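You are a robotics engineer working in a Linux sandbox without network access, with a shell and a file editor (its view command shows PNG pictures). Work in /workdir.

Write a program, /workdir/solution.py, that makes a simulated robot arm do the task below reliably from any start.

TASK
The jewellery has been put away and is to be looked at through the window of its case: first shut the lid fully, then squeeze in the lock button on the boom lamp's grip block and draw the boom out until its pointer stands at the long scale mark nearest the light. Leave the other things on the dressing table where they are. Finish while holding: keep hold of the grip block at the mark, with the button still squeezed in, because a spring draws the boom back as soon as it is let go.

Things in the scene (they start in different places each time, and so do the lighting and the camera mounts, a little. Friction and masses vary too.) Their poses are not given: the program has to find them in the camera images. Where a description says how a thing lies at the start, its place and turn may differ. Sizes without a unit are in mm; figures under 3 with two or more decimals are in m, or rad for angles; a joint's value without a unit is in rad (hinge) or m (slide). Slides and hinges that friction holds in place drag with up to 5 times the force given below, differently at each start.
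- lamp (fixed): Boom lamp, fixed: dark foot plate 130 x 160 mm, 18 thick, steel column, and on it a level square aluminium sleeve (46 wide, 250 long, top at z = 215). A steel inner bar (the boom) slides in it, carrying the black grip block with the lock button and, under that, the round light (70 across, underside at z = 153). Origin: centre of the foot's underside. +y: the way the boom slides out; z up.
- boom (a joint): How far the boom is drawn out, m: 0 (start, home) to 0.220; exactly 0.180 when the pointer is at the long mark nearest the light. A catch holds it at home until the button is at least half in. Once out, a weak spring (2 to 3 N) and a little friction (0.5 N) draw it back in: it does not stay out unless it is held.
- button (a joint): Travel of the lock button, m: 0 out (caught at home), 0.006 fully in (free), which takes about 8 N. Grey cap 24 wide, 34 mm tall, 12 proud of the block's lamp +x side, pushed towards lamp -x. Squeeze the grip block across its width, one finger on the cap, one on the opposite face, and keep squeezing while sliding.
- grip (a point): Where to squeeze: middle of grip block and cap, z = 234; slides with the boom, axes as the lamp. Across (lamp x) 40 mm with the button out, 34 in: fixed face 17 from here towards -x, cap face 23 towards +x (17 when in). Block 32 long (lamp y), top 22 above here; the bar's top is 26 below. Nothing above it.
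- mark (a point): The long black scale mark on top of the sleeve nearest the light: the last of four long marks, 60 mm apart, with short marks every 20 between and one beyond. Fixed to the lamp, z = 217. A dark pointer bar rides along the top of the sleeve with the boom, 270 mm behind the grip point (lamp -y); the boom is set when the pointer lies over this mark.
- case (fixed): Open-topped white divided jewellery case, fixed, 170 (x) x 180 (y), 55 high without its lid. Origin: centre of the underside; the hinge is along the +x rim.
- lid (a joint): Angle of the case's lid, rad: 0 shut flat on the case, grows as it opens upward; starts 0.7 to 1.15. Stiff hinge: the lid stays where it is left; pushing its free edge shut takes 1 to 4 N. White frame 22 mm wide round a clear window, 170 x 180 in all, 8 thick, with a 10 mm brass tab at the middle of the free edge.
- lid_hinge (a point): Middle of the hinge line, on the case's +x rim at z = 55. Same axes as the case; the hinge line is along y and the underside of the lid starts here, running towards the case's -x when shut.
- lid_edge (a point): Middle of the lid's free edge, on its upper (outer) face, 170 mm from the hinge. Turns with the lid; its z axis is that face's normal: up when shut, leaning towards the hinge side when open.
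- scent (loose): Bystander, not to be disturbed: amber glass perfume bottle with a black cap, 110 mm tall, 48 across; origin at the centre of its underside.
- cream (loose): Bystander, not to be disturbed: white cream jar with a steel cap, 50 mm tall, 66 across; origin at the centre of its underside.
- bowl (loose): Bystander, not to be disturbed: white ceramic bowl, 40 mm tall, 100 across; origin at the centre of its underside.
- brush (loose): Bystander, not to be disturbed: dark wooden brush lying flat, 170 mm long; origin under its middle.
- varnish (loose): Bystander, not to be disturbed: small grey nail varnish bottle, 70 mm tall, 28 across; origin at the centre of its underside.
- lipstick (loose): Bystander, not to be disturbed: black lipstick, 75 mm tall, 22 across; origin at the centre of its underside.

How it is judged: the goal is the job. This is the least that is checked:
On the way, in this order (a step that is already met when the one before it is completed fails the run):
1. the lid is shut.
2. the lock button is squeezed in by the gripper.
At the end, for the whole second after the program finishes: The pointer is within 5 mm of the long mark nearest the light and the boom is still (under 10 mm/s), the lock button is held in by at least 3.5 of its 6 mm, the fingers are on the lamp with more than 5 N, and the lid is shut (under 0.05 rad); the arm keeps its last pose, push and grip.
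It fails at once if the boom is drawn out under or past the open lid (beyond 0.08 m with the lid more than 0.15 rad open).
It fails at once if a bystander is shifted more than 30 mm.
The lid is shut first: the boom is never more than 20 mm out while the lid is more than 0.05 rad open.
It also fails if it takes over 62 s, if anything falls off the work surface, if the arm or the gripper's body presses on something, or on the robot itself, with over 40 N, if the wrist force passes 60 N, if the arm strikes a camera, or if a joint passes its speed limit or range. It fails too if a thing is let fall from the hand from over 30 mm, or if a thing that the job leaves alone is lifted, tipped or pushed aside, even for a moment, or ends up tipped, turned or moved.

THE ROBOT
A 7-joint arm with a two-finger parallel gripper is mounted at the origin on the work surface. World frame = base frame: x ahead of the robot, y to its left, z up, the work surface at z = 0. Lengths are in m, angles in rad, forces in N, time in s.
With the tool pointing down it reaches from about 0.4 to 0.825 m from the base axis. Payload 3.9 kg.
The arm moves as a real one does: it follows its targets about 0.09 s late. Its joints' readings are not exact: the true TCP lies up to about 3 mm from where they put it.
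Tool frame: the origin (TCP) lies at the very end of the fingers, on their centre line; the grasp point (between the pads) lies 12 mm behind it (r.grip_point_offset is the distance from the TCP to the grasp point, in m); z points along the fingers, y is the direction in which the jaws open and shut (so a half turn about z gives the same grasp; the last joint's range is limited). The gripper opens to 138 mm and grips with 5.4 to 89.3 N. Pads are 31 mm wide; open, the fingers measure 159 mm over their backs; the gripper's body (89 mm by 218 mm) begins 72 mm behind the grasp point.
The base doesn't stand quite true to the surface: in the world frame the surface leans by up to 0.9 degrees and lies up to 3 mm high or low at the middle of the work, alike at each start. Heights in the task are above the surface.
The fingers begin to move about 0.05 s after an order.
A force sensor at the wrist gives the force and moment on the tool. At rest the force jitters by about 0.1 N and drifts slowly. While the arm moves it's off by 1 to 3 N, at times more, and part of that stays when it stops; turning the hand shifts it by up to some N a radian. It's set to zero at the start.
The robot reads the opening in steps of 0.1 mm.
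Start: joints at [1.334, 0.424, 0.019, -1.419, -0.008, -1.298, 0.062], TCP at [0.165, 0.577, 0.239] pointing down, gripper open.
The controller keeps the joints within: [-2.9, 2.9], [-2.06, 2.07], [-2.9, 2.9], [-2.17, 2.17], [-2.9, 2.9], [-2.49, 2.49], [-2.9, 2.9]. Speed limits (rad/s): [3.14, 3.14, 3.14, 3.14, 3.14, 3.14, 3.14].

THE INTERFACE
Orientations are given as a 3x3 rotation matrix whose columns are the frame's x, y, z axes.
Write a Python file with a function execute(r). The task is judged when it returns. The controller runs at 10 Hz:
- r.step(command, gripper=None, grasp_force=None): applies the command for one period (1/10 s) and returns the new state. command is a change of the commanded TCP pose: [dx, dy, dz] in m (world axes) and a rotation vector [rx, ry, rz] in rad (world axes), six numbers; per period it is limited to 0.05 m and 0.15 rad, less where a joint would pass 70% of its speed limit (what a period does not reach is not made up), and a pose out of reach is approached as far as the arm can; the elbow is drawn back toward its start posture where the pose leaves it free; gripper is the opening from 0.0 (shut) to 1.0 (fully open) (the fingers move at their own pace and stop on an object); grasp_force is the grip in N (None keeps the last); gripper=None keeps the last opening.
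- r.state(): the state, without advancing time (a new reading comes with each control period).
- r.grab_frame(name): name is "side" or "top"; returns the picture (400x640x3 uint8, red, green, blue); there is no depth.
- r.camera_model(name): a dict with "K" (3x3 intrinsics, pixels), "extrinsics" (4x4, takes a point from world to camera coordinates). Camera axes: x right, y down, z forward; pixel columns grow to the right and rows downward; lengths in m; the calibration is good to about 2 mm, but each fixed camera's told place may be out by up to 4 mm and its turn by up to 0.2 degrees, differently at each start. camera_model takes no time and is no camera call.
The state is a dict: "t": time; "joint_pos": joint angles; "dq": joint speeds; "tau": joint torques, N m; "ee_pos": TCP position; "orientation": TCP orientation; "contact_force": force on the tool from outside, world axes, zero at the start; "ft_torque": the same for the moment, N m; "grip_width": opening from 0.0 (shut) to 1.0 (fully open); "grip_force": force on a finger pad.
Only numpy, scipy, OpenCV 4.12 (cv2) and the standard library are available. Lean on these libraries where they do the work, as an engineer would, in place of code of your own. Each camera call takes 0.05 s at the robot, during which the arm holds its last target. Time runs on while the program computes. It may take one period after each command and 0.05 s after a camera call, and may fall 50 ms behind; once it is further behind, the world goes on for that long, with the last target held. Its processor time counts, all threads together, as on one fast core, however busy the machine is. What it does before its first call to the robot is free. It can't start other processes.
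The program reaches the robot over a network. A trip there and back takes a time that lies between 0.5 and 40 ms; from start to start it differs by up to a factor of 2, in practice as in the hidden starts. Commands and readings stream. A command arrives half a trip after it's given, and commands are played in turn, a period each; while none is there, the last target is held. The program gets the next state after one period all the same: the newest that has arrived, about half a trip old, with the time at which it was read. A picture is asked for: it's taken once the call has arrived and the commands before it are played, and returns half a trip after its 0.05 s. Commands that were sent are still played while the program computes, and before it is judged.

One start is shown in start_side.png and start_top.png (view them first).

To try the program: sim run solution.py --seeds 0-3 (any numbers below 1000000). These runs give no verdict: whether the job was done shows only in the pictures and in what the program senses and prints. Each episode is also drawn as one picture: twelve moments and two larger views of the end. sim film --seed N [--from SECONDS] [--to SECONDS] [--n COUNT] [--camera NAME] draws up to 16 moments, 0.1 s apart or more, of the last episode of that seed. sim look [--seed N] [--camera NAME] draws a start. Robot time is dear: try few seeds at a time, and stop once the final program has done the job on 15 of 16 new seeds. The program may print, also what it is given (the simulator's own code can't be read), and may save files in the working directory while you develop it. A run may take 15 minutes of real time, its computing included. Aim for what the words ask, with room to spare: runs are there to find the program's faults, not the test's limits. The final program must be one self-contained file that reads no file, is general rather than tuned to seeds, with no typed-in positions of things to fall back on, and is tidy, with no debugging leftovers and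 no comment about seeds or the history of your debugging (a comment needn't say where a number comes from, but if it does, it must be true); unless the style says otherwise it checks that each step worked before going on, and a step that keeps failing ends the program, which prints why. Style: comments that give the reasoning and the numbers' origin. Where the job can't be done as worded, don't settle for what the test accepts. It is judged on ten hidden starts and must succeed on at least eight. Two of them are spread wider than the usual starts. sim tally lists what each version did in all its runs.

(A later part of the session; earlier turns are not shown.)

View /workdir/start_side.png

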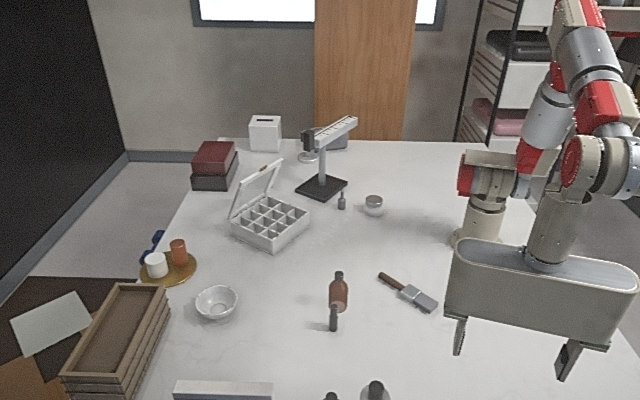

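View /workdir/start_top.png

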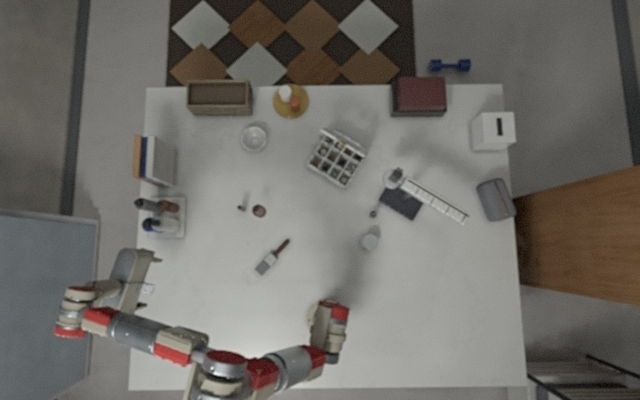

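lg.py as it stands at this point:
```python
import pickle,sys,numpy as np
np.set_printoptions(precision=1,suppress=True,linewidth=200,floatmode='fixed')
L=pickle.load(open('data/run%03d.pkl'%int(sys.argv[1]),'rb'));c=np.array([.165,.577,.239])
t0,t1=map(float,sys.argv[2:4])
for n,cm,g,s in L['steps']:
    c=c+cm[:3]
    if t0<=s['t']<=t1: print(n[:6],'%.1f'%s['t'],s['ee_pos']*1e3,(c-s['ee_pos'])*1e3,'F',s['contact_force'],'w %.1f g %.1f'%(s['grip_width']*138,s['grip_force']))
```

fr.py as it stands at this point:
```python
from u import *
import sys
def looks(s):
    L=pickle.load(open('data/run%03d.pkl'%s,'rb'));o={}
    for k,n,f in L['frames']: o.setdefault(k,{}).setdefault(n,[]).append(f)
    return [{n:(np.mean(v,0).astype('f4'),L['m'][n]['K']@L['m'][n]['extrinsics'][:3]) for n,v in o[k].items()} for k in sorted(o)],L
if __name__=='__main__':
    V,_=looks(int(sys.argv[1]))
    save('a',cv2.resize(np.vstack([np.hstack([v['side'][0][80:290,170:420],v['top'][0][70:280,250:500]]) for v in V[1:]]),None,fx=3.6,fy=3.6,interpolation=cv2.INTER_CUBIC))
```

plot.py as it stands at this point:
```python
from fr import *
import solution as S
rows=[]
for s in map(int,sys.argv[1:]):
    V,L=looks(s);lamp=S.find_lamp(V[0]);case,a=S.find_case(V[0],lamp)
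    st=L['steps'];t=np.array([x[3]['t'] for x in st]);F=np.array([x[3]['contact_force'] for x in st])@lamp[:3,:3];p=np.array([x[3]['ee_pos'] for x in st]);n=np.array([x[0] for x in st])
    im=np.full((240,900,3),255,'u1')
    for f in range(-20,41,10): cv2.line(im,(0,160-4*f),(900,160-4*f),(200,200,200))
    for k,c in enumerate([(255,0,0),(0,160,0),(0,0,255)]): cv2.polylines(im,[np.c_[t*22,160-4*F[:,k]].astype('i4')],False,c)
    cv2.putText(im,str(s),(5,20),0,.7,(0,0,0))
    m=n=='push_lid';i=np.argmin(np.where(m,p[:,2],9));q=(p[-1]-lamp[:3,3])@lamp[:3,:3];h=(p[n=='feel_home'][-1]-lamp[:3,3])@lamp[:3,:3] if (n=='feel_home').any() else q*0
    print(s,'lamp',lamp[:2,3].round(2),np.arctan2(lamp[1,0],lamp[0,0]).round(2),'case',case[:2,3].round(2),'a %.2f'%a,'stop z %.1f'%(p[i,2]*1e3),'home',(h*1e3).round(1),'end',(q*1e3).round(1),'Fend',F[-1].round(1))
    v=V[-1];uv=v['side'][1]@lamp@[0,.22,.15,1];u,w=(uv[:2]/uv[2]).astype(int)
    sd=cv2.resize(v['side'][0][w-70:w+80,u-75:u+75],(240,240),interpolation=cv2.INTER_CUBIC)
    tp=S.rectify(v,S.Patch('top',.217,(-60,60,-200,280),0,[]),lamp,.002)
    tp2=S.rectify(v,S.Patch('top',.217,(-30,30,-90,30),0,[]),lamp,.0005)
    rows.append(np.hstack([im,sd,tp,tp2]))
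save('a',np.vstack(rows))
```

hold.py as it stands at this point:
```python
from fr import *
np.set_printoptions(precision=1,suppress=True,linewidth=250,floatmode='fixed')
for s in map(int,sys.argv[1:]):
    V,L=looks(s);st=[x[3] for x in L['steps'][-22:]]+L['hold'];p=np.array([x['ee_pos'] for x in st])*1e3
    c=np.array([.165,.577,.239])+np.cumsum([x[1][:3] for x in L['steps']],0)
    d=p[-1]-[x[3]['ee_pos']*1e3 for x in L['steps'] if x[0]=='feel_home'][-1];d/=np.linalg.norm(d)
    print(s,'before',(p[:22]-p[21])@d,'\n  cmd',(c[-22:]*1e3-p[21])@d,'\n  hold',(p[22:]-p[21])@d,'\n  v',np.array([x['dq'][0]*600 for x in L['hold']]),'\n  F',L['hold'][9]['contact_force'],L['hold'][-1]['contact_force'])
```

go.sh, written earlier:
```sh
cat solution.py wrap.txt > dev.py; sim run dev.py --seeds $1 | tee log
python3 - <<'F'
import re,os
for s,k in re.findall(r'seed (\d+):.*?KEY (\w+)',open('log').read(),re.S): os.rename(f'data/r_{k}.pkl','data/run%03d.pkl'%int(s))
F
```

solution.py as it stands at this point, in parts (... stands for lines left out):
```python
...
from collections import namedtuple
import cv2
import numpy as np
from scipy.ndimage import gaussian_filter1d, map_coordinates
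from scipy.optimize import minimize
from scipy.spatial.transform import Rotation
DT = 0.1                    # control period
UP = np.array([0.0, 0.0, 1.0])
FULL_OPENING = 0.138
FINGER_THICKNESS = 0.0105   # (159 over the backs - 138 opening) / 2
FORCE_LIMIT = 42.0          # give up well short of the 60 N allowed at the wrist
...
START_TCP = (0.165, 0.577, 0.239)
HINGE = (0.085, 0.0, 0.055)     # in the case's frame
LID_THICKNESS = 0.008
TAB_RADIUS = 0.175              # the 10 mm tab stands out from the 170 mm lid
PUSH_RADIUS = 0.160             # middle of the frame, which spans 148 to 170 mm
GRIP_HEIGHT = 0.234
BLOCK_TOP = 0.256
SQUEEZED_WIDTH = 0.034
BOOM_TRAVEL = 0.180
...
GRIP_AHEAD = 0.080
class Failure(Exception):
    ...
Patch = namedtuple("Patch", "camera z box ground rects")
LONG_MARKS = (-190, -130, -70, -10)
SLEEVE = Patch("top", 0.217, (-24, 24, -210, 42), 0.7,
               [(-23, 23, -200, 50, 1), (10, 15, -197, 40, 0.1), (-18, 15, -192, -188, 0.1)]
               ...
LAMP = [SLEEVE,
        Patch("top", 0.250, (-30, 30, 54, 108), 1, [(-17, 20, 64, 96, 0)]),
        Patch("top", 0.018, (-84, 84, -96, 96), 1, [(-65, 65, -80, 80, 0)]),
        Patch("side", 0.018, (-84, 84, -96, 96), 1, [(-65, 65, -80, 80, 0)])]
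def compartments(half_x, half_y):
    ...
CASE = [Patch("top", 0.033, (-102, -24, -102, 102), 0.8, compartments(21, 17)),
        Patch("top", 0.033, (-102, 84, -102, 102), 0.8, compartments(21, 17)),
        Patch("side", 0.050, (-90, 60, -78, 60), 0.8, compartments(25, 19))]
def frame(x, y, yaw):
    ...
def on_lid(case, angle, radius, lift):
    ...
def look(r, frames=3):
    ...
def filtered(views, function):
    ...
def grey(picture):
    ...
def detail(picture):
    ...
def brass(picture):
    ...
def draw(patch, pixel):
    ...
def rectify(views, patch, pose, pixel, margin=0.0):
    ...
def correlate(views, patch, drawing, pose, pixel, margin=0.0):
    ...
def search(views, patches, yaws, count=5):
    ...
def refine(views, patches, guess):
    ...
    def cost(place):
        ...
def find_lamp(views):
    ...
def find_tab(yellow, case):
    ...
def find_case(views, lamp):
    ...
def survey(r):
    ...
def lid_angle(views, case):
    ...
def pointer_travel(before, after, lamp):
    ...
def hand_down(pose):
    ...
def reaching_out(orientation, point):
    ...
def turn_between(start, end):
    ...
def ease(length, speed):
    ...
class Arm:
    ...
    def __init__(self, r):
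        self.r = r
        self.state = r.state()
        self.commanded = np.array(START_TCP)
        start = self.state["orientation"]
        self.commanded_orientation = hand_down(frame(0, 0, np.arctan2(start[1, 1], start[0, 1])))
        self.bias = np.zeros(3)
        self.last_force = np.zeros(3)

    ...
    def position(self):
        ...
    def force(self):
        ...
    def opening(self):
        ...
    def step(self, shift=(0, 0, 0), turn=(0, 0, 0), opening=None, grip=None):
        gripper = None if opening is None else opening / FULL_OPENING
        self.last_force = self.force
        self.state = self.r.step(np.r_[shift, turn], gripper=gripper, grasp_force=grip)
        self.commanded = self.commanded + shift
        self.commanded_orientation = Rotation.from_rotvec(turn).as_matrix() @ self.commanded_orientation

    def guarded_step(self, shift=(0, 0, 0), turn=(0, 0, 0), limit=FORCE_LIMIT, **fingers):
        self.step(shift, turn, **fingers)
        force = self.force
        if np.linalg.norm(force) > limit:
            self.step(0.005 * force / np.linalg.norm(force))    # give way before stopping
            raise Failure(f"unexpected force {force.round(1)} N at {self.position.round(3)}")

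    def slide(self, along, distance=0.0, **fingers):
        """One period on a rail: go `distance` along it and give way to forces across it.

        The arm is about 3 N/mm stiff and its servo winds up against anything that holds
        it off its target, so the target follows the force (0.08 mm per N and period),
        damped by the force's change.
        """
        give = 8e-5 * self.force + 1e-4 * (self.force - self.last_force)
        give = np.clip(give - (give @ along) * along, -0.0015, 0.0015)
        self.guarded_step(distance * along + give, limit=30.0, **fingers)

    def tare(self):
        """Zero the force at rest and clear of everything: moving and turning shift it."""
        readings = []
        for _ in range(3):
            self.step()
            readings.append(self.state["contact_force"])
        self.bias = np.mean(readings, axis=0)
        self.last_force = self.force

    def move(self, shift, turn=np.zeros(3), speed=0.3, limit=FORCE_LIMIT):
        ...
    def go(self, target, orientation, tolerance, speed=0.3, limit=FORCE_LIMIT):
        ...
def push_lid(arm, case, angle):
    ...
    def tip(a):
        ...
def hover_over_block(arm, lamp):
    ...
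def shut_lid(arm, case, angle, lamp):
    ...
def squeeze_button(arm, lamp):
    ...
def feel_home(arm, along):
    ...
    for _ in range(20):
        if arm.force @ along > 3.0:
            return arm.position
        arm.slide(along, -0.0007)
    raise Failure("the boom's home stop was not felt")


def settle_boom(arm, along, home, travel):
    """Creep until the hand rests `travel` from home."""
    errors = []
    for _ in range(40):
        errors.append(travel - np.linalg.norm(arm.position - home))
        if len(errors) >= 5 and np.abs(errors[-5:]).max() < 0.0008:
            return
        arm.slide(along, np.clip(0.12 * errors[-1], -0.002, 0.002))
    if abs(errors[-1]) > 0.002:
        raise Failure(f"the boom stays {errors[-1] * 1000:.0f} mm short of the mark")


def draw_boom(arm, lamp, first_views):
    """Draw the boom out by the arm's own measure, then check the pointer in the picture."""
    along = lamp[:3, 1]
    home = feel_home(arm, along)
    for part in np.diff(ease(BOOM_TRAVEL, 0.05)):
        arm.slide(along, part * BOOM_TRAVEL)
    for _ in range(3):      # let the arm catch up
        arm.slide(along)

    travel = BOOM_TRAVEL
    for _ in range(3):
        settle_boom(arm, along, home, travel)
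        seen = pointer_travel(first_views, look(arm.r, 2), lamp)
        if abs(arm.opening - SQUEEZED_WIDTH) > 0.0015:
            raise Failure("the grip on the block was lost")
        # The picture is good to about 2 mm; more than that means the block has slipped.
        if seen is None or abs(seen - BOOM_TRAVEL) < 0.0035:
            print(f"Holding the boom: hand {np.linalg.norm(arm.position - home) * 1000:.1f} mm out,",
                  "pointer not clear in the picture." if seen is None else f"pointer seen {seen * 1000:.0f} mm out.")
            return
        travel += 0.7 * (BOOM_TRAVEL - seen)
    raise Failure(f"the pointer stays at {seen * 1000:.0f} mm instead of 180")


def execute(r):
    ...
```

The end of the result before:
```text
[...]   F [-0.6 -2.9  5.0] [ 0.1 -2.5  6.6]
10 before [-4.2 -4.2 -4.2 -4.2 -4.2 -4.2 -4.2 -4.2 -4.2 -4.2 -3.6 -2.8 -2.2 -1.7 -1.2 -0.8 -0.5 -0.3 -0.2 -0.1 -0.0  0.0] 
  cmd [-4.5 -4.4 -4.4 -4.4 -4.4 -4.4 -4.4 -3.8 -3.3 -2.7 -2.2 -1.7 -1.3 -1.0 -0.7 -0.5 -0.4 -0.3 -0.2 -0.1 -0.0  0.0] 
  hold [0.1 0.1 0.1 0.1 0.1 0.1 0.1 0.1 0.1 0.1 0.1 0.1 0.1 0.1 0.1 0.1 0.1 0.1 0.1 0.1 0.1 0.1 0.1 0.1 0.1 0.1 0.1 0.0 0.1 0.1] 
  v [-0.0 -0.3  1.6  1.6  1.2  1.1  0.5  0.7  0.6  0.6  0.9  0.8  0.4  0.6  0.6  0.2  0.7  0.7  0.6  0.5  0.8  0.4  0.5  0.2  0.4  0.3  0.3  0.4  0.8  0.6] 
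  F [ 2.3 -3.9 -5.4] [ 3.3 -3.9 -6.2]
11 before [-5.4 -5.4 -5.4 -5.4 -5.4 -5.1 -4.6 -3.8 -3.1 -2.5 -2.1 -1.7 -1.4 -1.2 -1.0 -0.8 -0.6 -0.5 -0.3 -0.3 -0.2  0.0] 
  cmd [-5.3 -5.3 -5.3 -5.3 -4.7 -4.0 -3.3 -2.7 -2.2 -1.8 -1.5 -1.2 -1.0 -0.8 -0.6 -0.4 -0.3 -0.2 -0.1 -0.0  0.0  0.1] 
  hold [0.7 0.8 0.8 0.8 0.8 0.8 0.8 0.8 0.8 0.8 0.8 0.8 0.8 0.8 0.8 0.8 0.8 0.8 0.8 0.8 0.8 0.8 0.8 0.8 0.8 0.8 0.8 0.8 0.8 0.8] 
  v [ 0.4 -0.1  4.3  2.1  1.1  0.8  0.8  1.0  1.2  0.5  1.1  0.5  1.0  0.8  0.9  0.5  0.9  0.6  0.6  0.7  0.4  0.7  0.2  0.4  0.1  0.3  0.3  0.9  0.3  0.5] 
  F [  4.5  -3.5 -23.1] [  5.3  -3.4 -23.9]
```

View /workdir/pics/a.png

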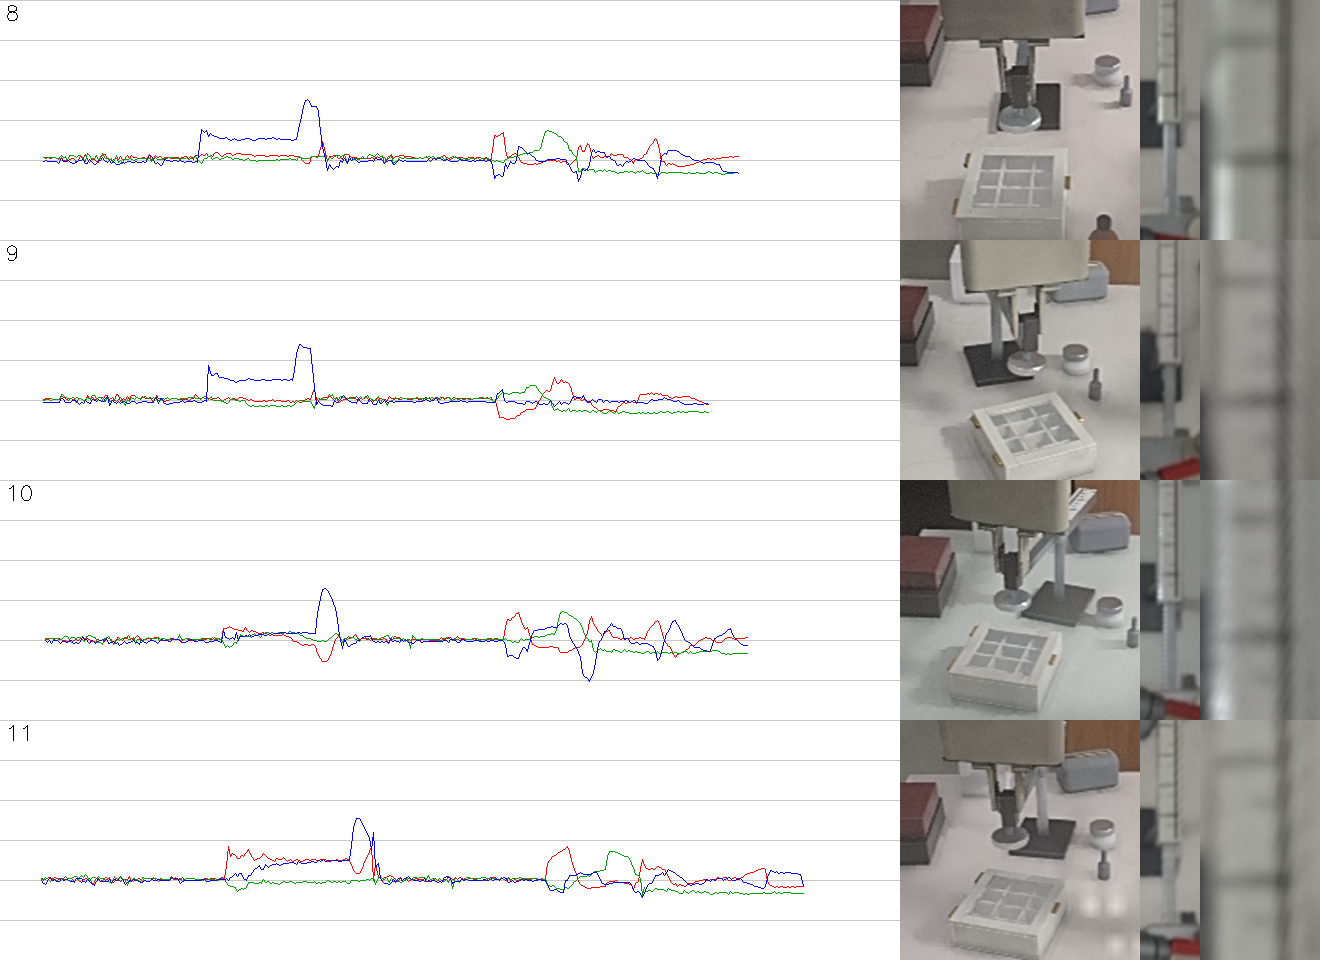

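```bash
cd /workdir; python3 lg.py 11 33 40; python3 - <<'E'
from fr import *
np.set_printoptions(precision=1,suppress=True,linewidth=250,floatmode='fixed')
V,L=looks(11)
for s in [x[3] for x in L['steps'][-6:]]+L['hold'][:12]: print('%.2f'%s['t'],s['ee_pos']*1e3,s['contact_force'],s['ft_torque'],s['tau'],s['dq']*1e3)
E
python3 lg.py 10 22.5 28
```

```text
draw_b 33.0 [ 598.4 -133.0  223.2] [0.2 2.5 0.4] F [-0.0 -3.1  0.4] w 33.9 g 40.1
draw_b 33.1 [ 598.8 -130.7  223.2] [0.2 2.2 0.5] F [-0.8 -3.6  0.6] w 33.9 g 40.1
draw_b 33.2 [ 599.2 -128.6  223.2] [0.0 1.8 0.6] F [-0.7 -2.8  0.4] w 33.9 g 40.1
draw_b 33.3 [ 599.6 -126.7  223.2] [-0.1  1.5  0.6] F [-0.2 -3.3 -0.1] w 33.9 g 40.1
draw_b 33.4 [ 599.9 -125.0  223.2] [-0.1  1.0  0.6] F [-0.0 -3.1 -0.2] w 33.9 g 40.1
draw_b 33.5 [ 600.1 -123.4  223.2] [-0.1  0.6  0.6] F [-0.3 -3.2  0.0] w 33.9 g 40.1
draw_b 33.6 [ 600.4 -121.9  223.2] [-0.2  0.1  0.6] F [-0.4 -3.4  0.4] w 33.9 g 40.1
draw_b 33.7 [ 600.5 -121.1  223.2] [-0.3  0.0  0.7] F [-0.0 -3.4  0.1] w 33.9 g 40.1
draw_b 33.8 [ 600.6 -120.9  223.2] [-0.1  0.4  0.7] F [ 0.2 -3.6 -0.7] w 33.9 g 40.1
draw_b 33.9 [ 600.7 -120.4  223.2] [-0.1  0.3  0.5] F [ 0.8 -3.6 -0.5] w 33.9 g 40.1
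draw_b 34.0 [ 600.7 -120.1  223.2] [0.1 0.2 0.5] F [ 1.1 -3.9 -0.8] w 33.9 g 40.1
draw_b 34.1 [ 600.8 -119.8  223.2] [0.2 0.2 0.4] F [ 1.2 -3.7 -1.0] w 33.9 g 40.1
draw_b 34.2 [ 600.8 -119.7  223.2] [0.3 0.1 0.3] F [ 1.3 -3.7 -1.2] w 33.9 g 40.1
draw_b 34.3 [ 600.8 -119.6  223.2] [0.5 0.0 0.2] F [ 1.6 -3.7 -1.5] w 33.9 g 40.1
draw_b 34.4 [ 600.8 -119.6  223.2] [ 0.6 -0.0  0.1] F [ 1.9 -3.7 -1.5] w 33.9 g 40.1
draw_b 34.5 [ 600.8 -119.6  223.2] [ 0.8 -0.1 -0.0] F [ 2.0 -3.8 -1.8] w 33.9 g 40.0
draw_b 34.6 [ 600.8 -119.6  223.2] [ 1.0 -0.1 -0.2] F [ 2.2 -3.7 -2.0] w 33.9 g 40.0
draw_b 34.7 [ 600.8 -119.6  223.2] [ 1.3 -0.1 -0.4] F [ 2.2 -3.6 -2.1] w 33.9 g 40.0
settle 34.8 [ 600.8 -119.6  223.2] [ 1.6  0.5 -0.5] F [ 2.1 -3.8 -1.7] w 33.9 g 40.0
settle 34.9 [ 600.9 -119.3  223.2] [ 1.8  0.9 -0.6] F [-1.0 -3.4  0.6] w 33.9 g 40.1
settle 35.0 [ 601.0 -118.7  223.2] [ 1.5  1.0 -0.3] F [-2.0 -3.0  2.3] w 33.9 g 40.1
settle 35.1 [ 601.1 -118.0  223.2] [1.2 0.9 0.1] F [-2.1 -2.7  2.1] w 33.9 g 40.1
settle 35.2 [ 601.2 -117.2  223.2] [1.0 0.6 0.3] F [-2.4 -2.5  1.8] w 33.9 g 40.1
settle 35.3 [ 601.3 -116.7  223.1] [0.8 0.6 0.4] F [-2.2 -3.0  2.2] w 33.9 g 40.1
settle 35.4 [ 601.4 -116.3  223.1] [0.7 0.5 0.6] F [-2.4 -2.8  1.7] w 33.9 g 40.1
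settle 35.5 [ 601.5 -115.9  223.2] [0.4 0.4 0.7] F [-2.2 -2.9  1.9] w 33.9 g 40.1
settle 35.6 [ 601.5 -115.7  223.2] [0.3 0.4 0.9] F [-2.3 -2.7  1.6] w 33.9 g 40.1
settle 35.7 [ 601.6 -115.4  223.2] [0.1 0.4 1.0] F [-2.4 -2.7  1.8] w 33.9 g 40.1
settle 35.8 [ 601.6 -115.2  223.2] [-0.1  0.4  1.2] F [-2.1 -2.9  1.8] w 33.9 g 40.1
settle 35.9 [ 601.7 -115.0  223.2] [-0.2  0.4  1.3] F [-2.3 -2.8  1.8] w 33.9 g 40.1
settle 36.0 [ 601.7 -114.9  223.2] [-0.4  0.4  1.5] F [-2.2 -3.0  1.6] w 33.9 g 40.1
settle 36.1 [ 601.7 -114.7  223.2] [-0.5  0.4  1.6] F [-2.3 -3.1  1.6] w 33.9 g 40.1
settle 36.2 [ 601.7 -114.6  223.2] [-0.7  0.4  1.8] F [-2.1 -3.1  1.6] w 33.9 g 40.1
settle 36.3 [ 601.7 -114.5  223.2] [-0.8  0.4  1.9] F [-2.2 -3.0  1.5] w 33.9 g 40.1
settle 36.4 [ 601.7 -114.4  223.2] [-1.0  0.4  2.0] F [-2.2 -3.0  1.4] w 33.9 g 40.1
settle 36.5 [ 601.8 -114.2  223.2] [-1.1  0.3  2.1] F [-2.1 -3.0 -1.4] w 33.9 g 40.1
36.01 [ 601.7 -114.9  223.2] [-2.2 -3.0  1.6] [-0.7 -0.1 -0.9] [  5.5 -29.3  -1.8  15.7   0.7   0.7  -0.6] [ 4.8  0.2 -3.5 -0.1  1.3  1.5  1.4]
36.11 [ 601.7 -114.7  223.2] [-2.3 -3.1  1.6] [-0.7 -0.1 -0.9] [  5.5 -32.2  -1.8  15.0   0.7   0.7  -0.5] [ 4.5  0.3 -4.2  0.1  1.7  0.5  0.9]
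36.21 [ 601.7 -114.6  223.2] [-2.1 -3.1  1.6] [-0.7 -0.1 -0.9] [  5.5 -35.4  -1.8  14.2   0.7   0.7  -0.5] [ 4.0 -0.3 -4.0  0.1  1.4  0.3  0.6]
36.31 [ 601.7 -114.5  223.2] [-2.2 -3.0  1.5] [-0.7 -0.1 -0.9] [  5.5 -38.9  -1.8  13.3   0.8   0.7  -0.5] [ 3.7  0.4 -3.3 -0.4  2.1  0.7 -0.2]
36.41 [ 601.7 -114.4  223.2] [-2.2 -3.0  1.4] [-0.7 -0.2 -0.9] [  5.5 -42.7  -1.8  12.3   0.7   0.6  -0.5] [ 3.7  0.6 -3.5  0.7  1.9  0.8  1.1]
36.51 [ 601.8 -114.2  223.2] [-2.1 -3.0 -1.4] [-0.7 -0.2 -0.9] [  5.5 -43.9  -1.8  11.3   0.7   0.6  -0.5] [ 3.0 -3.1 -1.9 -3.0  5.6  4.6 -0.2]
36.92 [ 601.9 -113.5  223.3] [ -1.4  -3.4 -11.0] [-0.8 -0.1 -0.9] [  5.6 -51.3  -2.4   9.3  -0.1  -0.7  -0.5] [ 0.6 -2.7  0.1 -3.2  0.6  3.0  0.4]
37.02 [ 602.0 -113.5  223.4] [ -1.4  -3.0 -12.8] [-0.8 -0.1 -0.9] [  5.9 -52.7  -2.9   9.3  -0.3  -0.7  -0.5] [-0.1 -2.5  0.6 -2.2  0.8  3.4 -0.2]
37.12 [ 602.0 -113.4  223.4] [ -0.6  -3.0 -14.6] [-0.7 -0.3 -0.9] [  5.2 -54.1  -2.5   9.5  -0.5  -1.0  -0.6] [ 7.1 -0.3 -8.3 -2.4  0.4  4.0 -2.3]
37.23 [ 602.0 -113.4  223.4] [  0.4  -3.0 -16.5] [-0.8 -0.5 -0.9] [  5.1 -55.4  -2.6   9.7  -0.8  -1.4  -0.6] [ 3.5 -0.5 -3.9 -0.6  0.7  1.4 -0.9]
37.33 [ 601.9 -113.4  223.4] [  1.5  -3.2 -18.3] [-0.8 -0.7 -0.9] [  5.2 -56.7  -2.7   9.9  -0.9  -1.8  -0.6] [ 1.8 -1.1 -1.6 -1.1  1.0  0.6 -0.1]
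37.42 [ 601.9 -113.4  223.4] [  2.6  -3.4 -19.9] [-0.8 -0.9 -0.9] [  5.1 -57.9  -2.8  10.2  -1.1  -2.3  -0.7] [ 1.4 -0.9 -1.9  0.8  0.5  0.1 -0.4]
37.52 [ 601.9 -113.5  223.4] [  3.5  -3.7 -21.5] [-0.9 -1.1 -0.9] [  5.1 -59.0  -2.9  10.5  -1.3  -2.7  -0.7] [ 1.3 -0.4 -1.5 -0.8  1.3  1.0 -0.9]
37.62 [ 601.9 -113.4  223.4] [  4.5  -3.4 -22.8] [-0.9 -1.3 -0.9] [  5.1 -59.9  -3.0  10.8  -1.5  -3.1  -0.7] [ 1.7 -0.1 -1.5 -0.6  0.7  1.5 -0.1]
37.73 [ 601.9 -113.5  223.4] [  4.4  -3.7 -22.8] [-0.9 -1.4 -0.9] [  5.0 -60.0  -3.1  10.8  -1.4  -3.1  -0.7] [ 1.9  0.7 -1.2  0.5 -0.2 -0.7 -0.0]
37.83 [ 601.9 -113.4  223.5] [  4.5  -3.5 -23.1] [-0.9 -1.3 -0.9] [  5.0 -59.9  -3.1  10.9  -1.4  -3.1  -0.7] [ 0.8  0.5 -1.5  0.6  0.3 -0.1 -0.4]
37.92 [ 601.9 -113.4  223.5] [  4.5  -3.5 -22.9] [-0.9 -1.4 -0.9] [  5.0 -59.8  -3.1  10.9  -1.3  -3.1  -0.8] [ 1.8  0.1 -1.2  0.2 -0.7  0.5  0.4]
38.02 [ 601.9 -113.5  223.5] [  4.5  -3.5 -23.1] [-0.8 -1.4 -0.9] [  5.0 -59.7  -3.1  11.0  -1.3  -3.1  -0.8] [ 0.8 -0.1 -1.7 -0.4 -0.1  0.2 -0.4]
squeez 22.6 [ 562.4 -258.7  222.8] [-0.1  0.1  1.7] F [ 0.4 -0.0 -0.3] w 57.6 g 0.0
squeez 22.7 [ 562.4 -258.7  222.7] [-0.1  0.2  1.8] F [ 0.2  0.0 -0.1] w 55.6 g 0.0
squeez 22.8 [ 562.4 -258.7  222.6] [-0.1  0.1  1.9] F [ 0.2  0.0 -0.2] w 53.6 g 0.0
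squeez 22.9 [ 562.4 -258.7  222.5] [-0.1  0.1  2.0] F [ 0.2  0.1 -0.3] w 51.6 g 0.0
squeez 23.0 [ 563.1 -258.9  222.5] [-0.9  0.3  2.0] F [ 3.0 -0.5 -1.2] w 49.6 g 0.3
squeez 23.1 [ 563.9 -259.1  222.6] [-1.2  0.4  1.8] F [ 4.7 -1.7 -4.0] w 47.6 g 2.5
squeez 23.2 [ 564.1 -259.2  222.5] [-0.8  0.3  1.2] F [ 4.7 -1.7 -4.0] w 45.6 g 2.7
squeez 23.3 [ 564.5 -259.3  222.5] [-0.8  0.3  1.0] F [ 5.2 -2.2 -4.0] w 43.6 g 2.9
squeez 23.4 [ 564.8 -259.4  222.5] [-0.7  0.2  0.7] F [ 5.5 -2.1 -4.3] w 41.6 g 3.0
squeez 23.5 [ 565.1 -259.5  222.5] [-0.5  0.2  0.3] F [ 6.1 -2.5 -4.5] w 39.6 g 3.2
squeez 23.6 [ 565.4 -259.5  222.5] [-0.2  0.1 -0.0] F [ 6.3 -2.6 -4.7] w 37.6 g 3.4
squeez 23.7 [ 565.4 -259.5  222.5] [ 0.3 -0.1 -0.4] F [ 4.5 -0.9 -2.7] w 35.8 g 3.7
squeez 23.8 [ 564.7 -259.3  222.4] [ 1.1 -0.4 -0.3] F [ 3.3 -1.1 -1.8] w 34.0 g 15.0
squeez 23.9 [ 564.7 -259.3  222.4] [ 1.3 -0.4 -0.4] F [ 2.6 -0.7 -2.1] w 34.0 g 15.0
squeez 24.0 [ 564.7 -259.3  222.4] [ 1.4 -0.5 -0.5] F [ 3.1 -0.9 -2.8] w 34.2 g 15.0
squeez 24.1 [ 564.7 -259.3  222.4] [ 1.7 -0.5 -0.8] F [ 1.4 -0.2 -0.9] w 34.2 g 15.0
squeez 24.2 [ 564.6 -259.3  222.3] [ 1.6 -0.5 -0.6] F [-0.8  1.0  1.5] w 33.9 g 40.0
squeez 24.3 [ 564.6 -259.3  222.3] [ 1.3 -0.4 -0.2] F [-1.1  1.1  2.5] w 33.9 g 40.0
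squeez 24.4 [ 564.6 -259.3  222.3] [ 1.2 -0.4  0.1] F [-1.3  1.3  2.4] w 33.9 g 40.0
squeez 24.5 [ 564.6 -259.3  222.3] [ 1.0 -0.3  0.3] F [-1.6  1.3  2.6] w 33.9 g 40.0
squeez 24.6 [ 564.6 -259.3  222.3] [ 0.8 -0.3  0.6] F [-1.4  1.4  2.6] w 33.9 g 40.0
squeez 24.7 [ 564.6 -259.3  222.3] [ 0.7 -0.2  0.8] F [-1.4  1.4  2.6] w 33.9 g 40.1
feel_h 24.8 [ 564.6 -259.3  222.3] [ 0.3 -0.8  1.0] F [-1.4  1.6  2.8] w 33.9 g 40.1
feel_h 24.9 [ 564.6 -259.3  222.3] [-0.0 -1.5  1.3] F [-1.4  1.8  3.1] w 33.9 g 40.1
feel_h 25.0 [ 564.6 -259.3  222.3] [-0.4 -2.0  1.6] F [-1.2  1.9  3.2] w 33.9 g 40.1
feel_h 25.1 [ 564.6 -259.3  222.3] [-0.8 -2.7  1.9] F [-1.1  2.0  3.3] w 33.9 g 40.0
feel_h 25.2 [ 564.6 -259.3  222.3] [-1.1 -3.3  2.2] F [-1.3  1.9  3.1] w 33.9 g 40.1
feel_h 25.3 [ 564.6 -259.3  222.3] [-1.5 -4.0  2.4] F [-1.1  2.7  3.2] w 33.9 g 40.1
feel_h 25.4 [ 564.6 -259.3  222.3] [-1.8 -4.5  2.7] F [-0.5  5.6  3.7] w 33.9 g 40.0
draw_b 25.5 [ 564.6 -259.3  222.3] [-2.0 -4.4  3.1] F [-0.9  7.5  4.0] w 33.9 g 40.0
draw_b 25.6 [ 564.6 -259.3  222.3] [-2.4 -4.3  3.4] F [-0.8  7.7  3.9] w 33.9 g 40.0
draw_b 25.7 [ 564.6 -259.3  222.3] [-2.6 -4.1  3.8] F [-1.0  7.6  4.2] w 33.9 g 40.0
draw_b 25.8 [ 564.6 -259.3  222.3] [-2.8 -3.9  4.2] F [-0.9  7.3  3.7] w 33.9 g 40.0
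draw_b 25.9 [ 564.6 -259.3  222.4] [-2.9 -3.5  4.4] F [-0.6  6.7  1.2] w 33.9 g 40.0
draw_b 26.0 [ 564.6 -259.3  222.4] [-3.0 -3.0  4.2] F [-0.7  6.3 -0.1] w 33.9 g 40.0
draw_b 26.1 [ 564.6 -259.3  222.4] [-3.0 -2.4  4.1] F [-0.4  6.0 -0.9] w 33.9 g 40.0
draw_b 26.2 [ 564.6 -259.3  222.4] [-3.0 -1.7  4.0] F [-0.3  5.5 -1.9] w 33.9 g 40.1
draw_b 26.3 [ 564.6 -259.3  222.4] [-2.8 -0.7  3.7] F [-0.4  5.0 -3.0] w 33.9 g 40.1
draw_b 26.4 [ 564.6 -259.3  222.4] [-2.6  0.5  3.4] F [-0.2  4.4 -4.4] w 33.9 g 40.1
draw_b 26.5 [ 564.6 -259.3  222.5] [-2.3  1.8  2.9] F [-0.2  3.1 -8.1] w 33.9 g 40.0
draw_b 26.6 [ 564.6 -259.3  222.5] [-1.9  3.3  1.9] F [ 0.2  1.5 -9.2] w 33.9 g 40.0
draw_b 26.7 [ 564.7 -259.3  222.5] [-1.4  5.0  1.0] F [ 2.0 -0.2 -9.6] w 33.9 g 40.0
draw_b 26.8 [ 564.7 -259.3  222.5] [-0.5  6.8  0.2] F [  4.4  -1.7 -10.4] w 33.9 g 40.0
draw_b 26.9 [ 564.6 -259.4  222.5] [ 0.8  8.8 -0.7] F [ 5.5 -1.9 -9.3] w 33.9 g 40.0
draw_b 27.0 [ 564.8 -258.9  222.5] [ 2.0 10.6 -1.3] F [ 3.3 -3.7 -8.0] w 33.9 g 40.0
draw_b 27.1 [ 565.5 -256.7  222.5] [ 2.2 10.8 -1.8] F [ 2.4 -4.0 -5.7] w 33.9 g 40.0
draw_b 27.2 [ 566.7 -252.7  222.4] [ 2.1  9.6 -1.9] F [ 1.3 -2.9 -1.1] w 33.9 g 40.0
draw_b 27.3 [ 568.1 -248.2  222.4] [ 1.6  8.1 -1.5] F [ 1.0 -2.5 -0.1] w 33.9 g 40.0
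draw_b 27.4 [ 569.3 -244.0  222.4] [ 1.4  7.0 -1.4] F [ 0.0 -2.8  0.6] w 33.9 g 40.0
draw_b 27.5 [ 570.4 -240.5  222.4] [ 1.3  6.8 -1.2] F [ 0.9 -2.7  2.1] w 33.9 g 40.0
draw_b 27.6 [ 571.2 -237.8  222.4] [ 1.8  7.6 -0.9] F [ 1.3 -3.4  2.5] w 33.9 g 40.0
draw_b 27.7 [ 572.1 -234.8  222.4] [ 2.2  8.3 -0.7] F [ 1.4 -3.5  3.3] w 33.9 g 40.0
draw_b 27.8 [ 573.3 -231.1  222.4] [ 2.5  8.4 -0.3] F [ 0.3 -3.3  4.1] w 33.9 g 40.0
draw_b 27.9 [ 574.9 -225.7  222.4] [2.1 7.1 0.1] F [-0.2 -2.5  3.5] w 33.9 g 40.0
draw_b 28.0 [ 576.4 -220.8  222.4] [1.8 6.3 0.4] F [-0.3 -2.7  3.4] w 33.9 g 40.0
```

```bash
cd /workdir; python3 - <<'E'
s=open('solution.py').read()
def rep(a,b):
    global s
    assert a in s,a
    s=s.replace(a,b)
a=s.index("    def slide(");b=s.index("    def tare(")
s=s[:a]+'''    def slide(self, along, distance=0.0, softness=8e-5, **fingers):
        """One period on a rail: go `distance` along it and give way across it.

        The servo winds up against anything that holds it off its target, by several N
        a second for each mm. So across the rail the target yields to the force
        (`softness`, m per N and period) and is drawn to where the hand really is, which
        keeps it from running away while friction holds the joints still.
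        """
        give = softness * self.force + 0.3 * (self.position - self.commanded)
        give = np.clip(give - (give @ along) * along, -0.0015, 0.0015)
        self.guarded_step(distance * along + give, limit=30.0, **fingers)

'''+s[b:]
rep("        self.last_force = np.zeros(3)\n","")
s=s.replace("        self.last_force = self.force\n","")
rep('''    for part in np.diff(ease(BOOM_TRAVEL, 0.05)):
        arm.slide(along, part * BOOM_TRAVEL)
''','''    length = BOOM_TRAVEL - (arm.commanded - home) @ along   # the target lies a little behind the stop
    for part in np.diff(ease(length, 0.055)):
        arm.slide(along, part * length)
''')
a=s.index("def settle_boom");b=s.index("def draw_boom")
s=s[:a]+'''def settle_boom(arm, along, home, travel):
    """Creep until the hand rests `travel` from home, and leave nothing for the servo to wind up on."""
    errors = []
    for _ in range(40):
        errors.append(travel - np.linalg.norm(arm.position - home))
        if len(errors) >= 5 and np.abs(errors[-5:]).max() < 0.0008:
            break
        arm.slide(along, np.clip(0.12 * errors[-1], -0.002, 0.002))
    if abs(errors[-1]) > 0.002:
        raise Failure(f"the boom stays {abs(errors[-1]) * 1000:.0f} mm off the mark")
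    for _ in range(8):
        arm.slide(along, softness=0.0)


'''+s[b:]
open('solution.py','w').write(s)
E
bash go.sh 10-13; python3 plot.py 10 11 12 13; python3 hold.py 10 11 12 13
```

View /workdir/pics/a.png

```text
seed 10: ran (39.65 s, 1.47 s of it while the program computed)
  peaks (forces smoothed over 0.04 s; joint_speed as a share of its limit): {'wrist_N': 13.53, 'joint_speed': 0.22}
  printed:
    Lid shut: stop felt, seen at 0.01 rad.
    Button in: jaws at 33.9 mm.
    Holding the boom: hand 179.9 mm out, pointer seen 179 mm out.
    KEY afea838e
seed 11: ran (39.46 s, 1.32 s of it while the program computed)
  peaks (forces smoothed over 0.04 s; joint_speed as a share of its limit): {'wrist_N': 13.89, 'joint_speed': 0.21}
  printed:
    Lid shut: stop felt, seen at 0.04 rad.
    Button in: jaws at 33.9 mm.
    Holding the boom: hand 180.0 mm out, pointer seen 181 mm out.
    KEY d342fed0
seed 12: ran (38.58 s, 1.52 s of it while the program computed)
  peaks (forces smoothed over 0.04 s; joint_speed as a share of its limit): {'wrist_N': 16.75, 'joint_speed': 0.23}
  printed:
    Lid shut: stop felt, seen at 0.02 rad.
    Button in: jaws at 33.9 mm.
    Holding the boom: hand 179.8 mm out, pointer seen 178 mm out.
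    KEY 7f818d08
seed 13: ran (39.59 s, 1.37 s of it while the program computed)
  peaks (forces smoothed over 0.04 s; joint_speed as a share of its limit): {'wrist_N': 12.78, 'joint_speed': 0.24}
  printed:
    Lid shut: stop felt, seen at 0.02 rad.
    Button in: jaws at 33.9 mm.
    Holding the boom: hand 180.0 mm out, pointer seen 181 mm out.
    KEY d66ac8b0
seed 10 drawn, picture: /workdir/pics/film_34_10.png
seed 11 drawn, picture: /workdir/pics/film_34_11.png
seed 12 drawn, picture: /workdir/pics/film_34_12.png
seed 13 drawn, picture: /workdir/pics/film_34_13.png
4 run
10 lamp [ 0.54 -0.33] -0.3 case [ 0.63 -0.05] a 0.90 stop z 65.0 home [  2.5  80.  221.8] end [  1.8 259.9 222.4] Fend [ 6.5 -2.8 -3.8]
11 lamp [ 0.55 -0.37] -0.18 case [ 0.6  -0.05] a 1.15 stop z 64.8 home [  4.8  80.  222.6] end [  4.7 260.  222.8] Fend [ 0.4 -2.6  4.3]
12 lamp [ 0.5  -0.28] -0.06 case [0.51 0.02] a 1.11 stop z 63.9 home [  0.8  79.9 220.6] end [ -1.  259.7 220.6] Fend [ 0.9 -3.3  5.4]
13 lamp [ 0.65 -0.28] 0.18 case [0.58 0.03] a 1.11 stop z 64.6 home [ -2.5  79.9 221.3] end [ -3.4 259.9 221.1] Fend [ 2.3 -3.2 -0.6]
10 before [2.2 2.0 1.8 1.6 1.5 1.4 1.2 1.0 0.9 0.8 0.7 0.6 0.5 0.4 0.3 0.2 0.0 0.0 0.0 0.0 0.0 0.0] 
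  cmd [-1.3 -1.6 -1.8 -2.0 -2.2 -2.4 -2.5 -2.7 -2.8 -2.9 -3.0 -3.1 -3.1 -3.2 -3.2 -3.2 -3.2 -3.2 -3.2 -3.2 -3.2 -3.2] 
  hold [ 0.0  0.0  0.0 -0.0  0.0  0.0  0.0  0.0  0.0  0.0  0.0  0.0  0.0  0.0  0.0 -0.0  0.0  0.0 -0.0  0.0 -0.0  0.0  0.0  0.0  0.0  0.0  0.0  0.0 -0.0  0.0] 
  v [ 0.2  0.0 -0.1  0.3  0.1  2.0  0.7  0.6  0.3  0.5  0.3  0.1  0.4  0.2  0.3  0.4  0.0 -0.1 -0.0  0.2  0.1 -0.1  0.2  0.2 -0.3  0.4  0.2  0.2  0.0 -0.1] 
  F [ 5.9 -4.5 -4.1] [ 6.6 -4.7 -4.7]
11 before [-0.9 -0.8 -0.6 -0.3 -0.1 -0.0 -0.0  0.0  0.0 -0.0 -0.0 -0.0 -0.0 -0.0 -0.0 -0.0 -0.0 -0.0 -0.0 -0.0 -0.0  0.0] 
  cmd [-1.4 -0.8 -0.4 -0.2 -0.0  0.0  0.0  0.0  0.0  0.0  0.0  0.0  0.0  0.0  0.0  0.0  0.0  0.0  0.0  0.0  0.0  0.0] 
  hold [-0.0 -0.1 -0.1 -0.1 -0.1 -0.1 -0.1 -0.1 -0.1 -0.1 -0.1 -0.1 -0.1 -0.0 -0.1 -0.1 -0.1 -0.1 -0.1 -0.1 -0.1 -0.1 -0.1 -0.1 -0.1 -0.1 -0.1 -0.1 -0.1 -0.1] 
  v [-0.2  1.9  1.4  0.9  1.3  1.4  1.2  1.0  1.0  1.1  0.7  1.4  1.0  1.0  0.7  0.7  1.2  0.5  0.4  0.5  0.7  0.6  0.2  0.2  0.6  0.6  0.9  0.4  0.6  0.6] 
  F [-0.3 -2.5  5.6] [-0.4 -2.3  5.5]
12 before [-2.0 -1.5 -1.0 -0.5 -0.2 -0.1 -0.0 -0.0  0.0 -0.0 -0.0 -0.0 -0.0  0.0  0.0 -0.0 -0.0  0.0 -0.0 -0.0 -0.0  0.0] 
  cmd [-1.2 -0.7 -0.3 -0.0  0.1  0.2  0.2  0.2  0.2  0.2  0.2  0.2  0.2  0.2  0.2  0.2  0.2  0.2  0.2  0.2  0.2  0.2] 
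  hold [0.0 0.1 0.1 0.1 0.1 0.1 0.1 0.1 0.1 0.1 0.1 0.1 0.1 0.1 0.1 0.1 0.1 0.1 0.1 0.1 0.1 0.1 0.1 0.1 0.1 0.1 0.1 0.1 0.1 0.1] 
  v [0.1 5.1 3.7 3.0 2.8 2.5 2.3 2.9 2.6 2.5 2.3 2.6 2.2 2.2 1.9 1.8 2.0 1.9 2.0 1.5 1.7 1.7 1.2 1.2 1.4 1.0 1.4 1.1 1.6 1.3] 
  F [-0.0 -3.2  6.3] [-0.3 -3.0  6.2]
13 before [-2.2 -1.5 -1.0 -0.7 -0.4 -0.3 -0.2 -0.2 -0.2 -0.2 -0.2 -0.1 -0.1 -0.0 -0.0  0.0  0.0  0.0 -0.0  0.0 -0.0  0.0] 
  cmd [-1.3 -0.8 -0.4 -0.2 -0.1 -0.0 -0.0 -0.0 -0.0 -0.0 -0.0 -0.0  0.0  0.0  0.0  0.0  0.0  0.0  0.0  0.0  0.0  0.0] 
  hold [ 0.1  0.1  0.1  0.1  0.1  0.1  0.1 -0.1 -0.1 -0.2 -0.2 -0.2 -0.2 -0.2 -0.2 -0.2 -0.2 -0.2 -0.2 -0.2 -0.2 -0.2 -0.2 -0.2 -0.2 -0.2 -0.2 -0.2 -0.2 -0.2] 
  v [-0.0  1.8  3.1  1.8  1.9  0.4  0.8  1.0  1.1  0.9  1.1  1.3  1.0  0.8  1.4  0.8  0.7  0.9  0.7  0.9  0.6  0.9  0.8  0.7  0.3  0.5  0.8  0.1  0.8  0.3] 
  F [ 2.9 -1.9  5.4] [ 3.1 -1.9  5.2]
```

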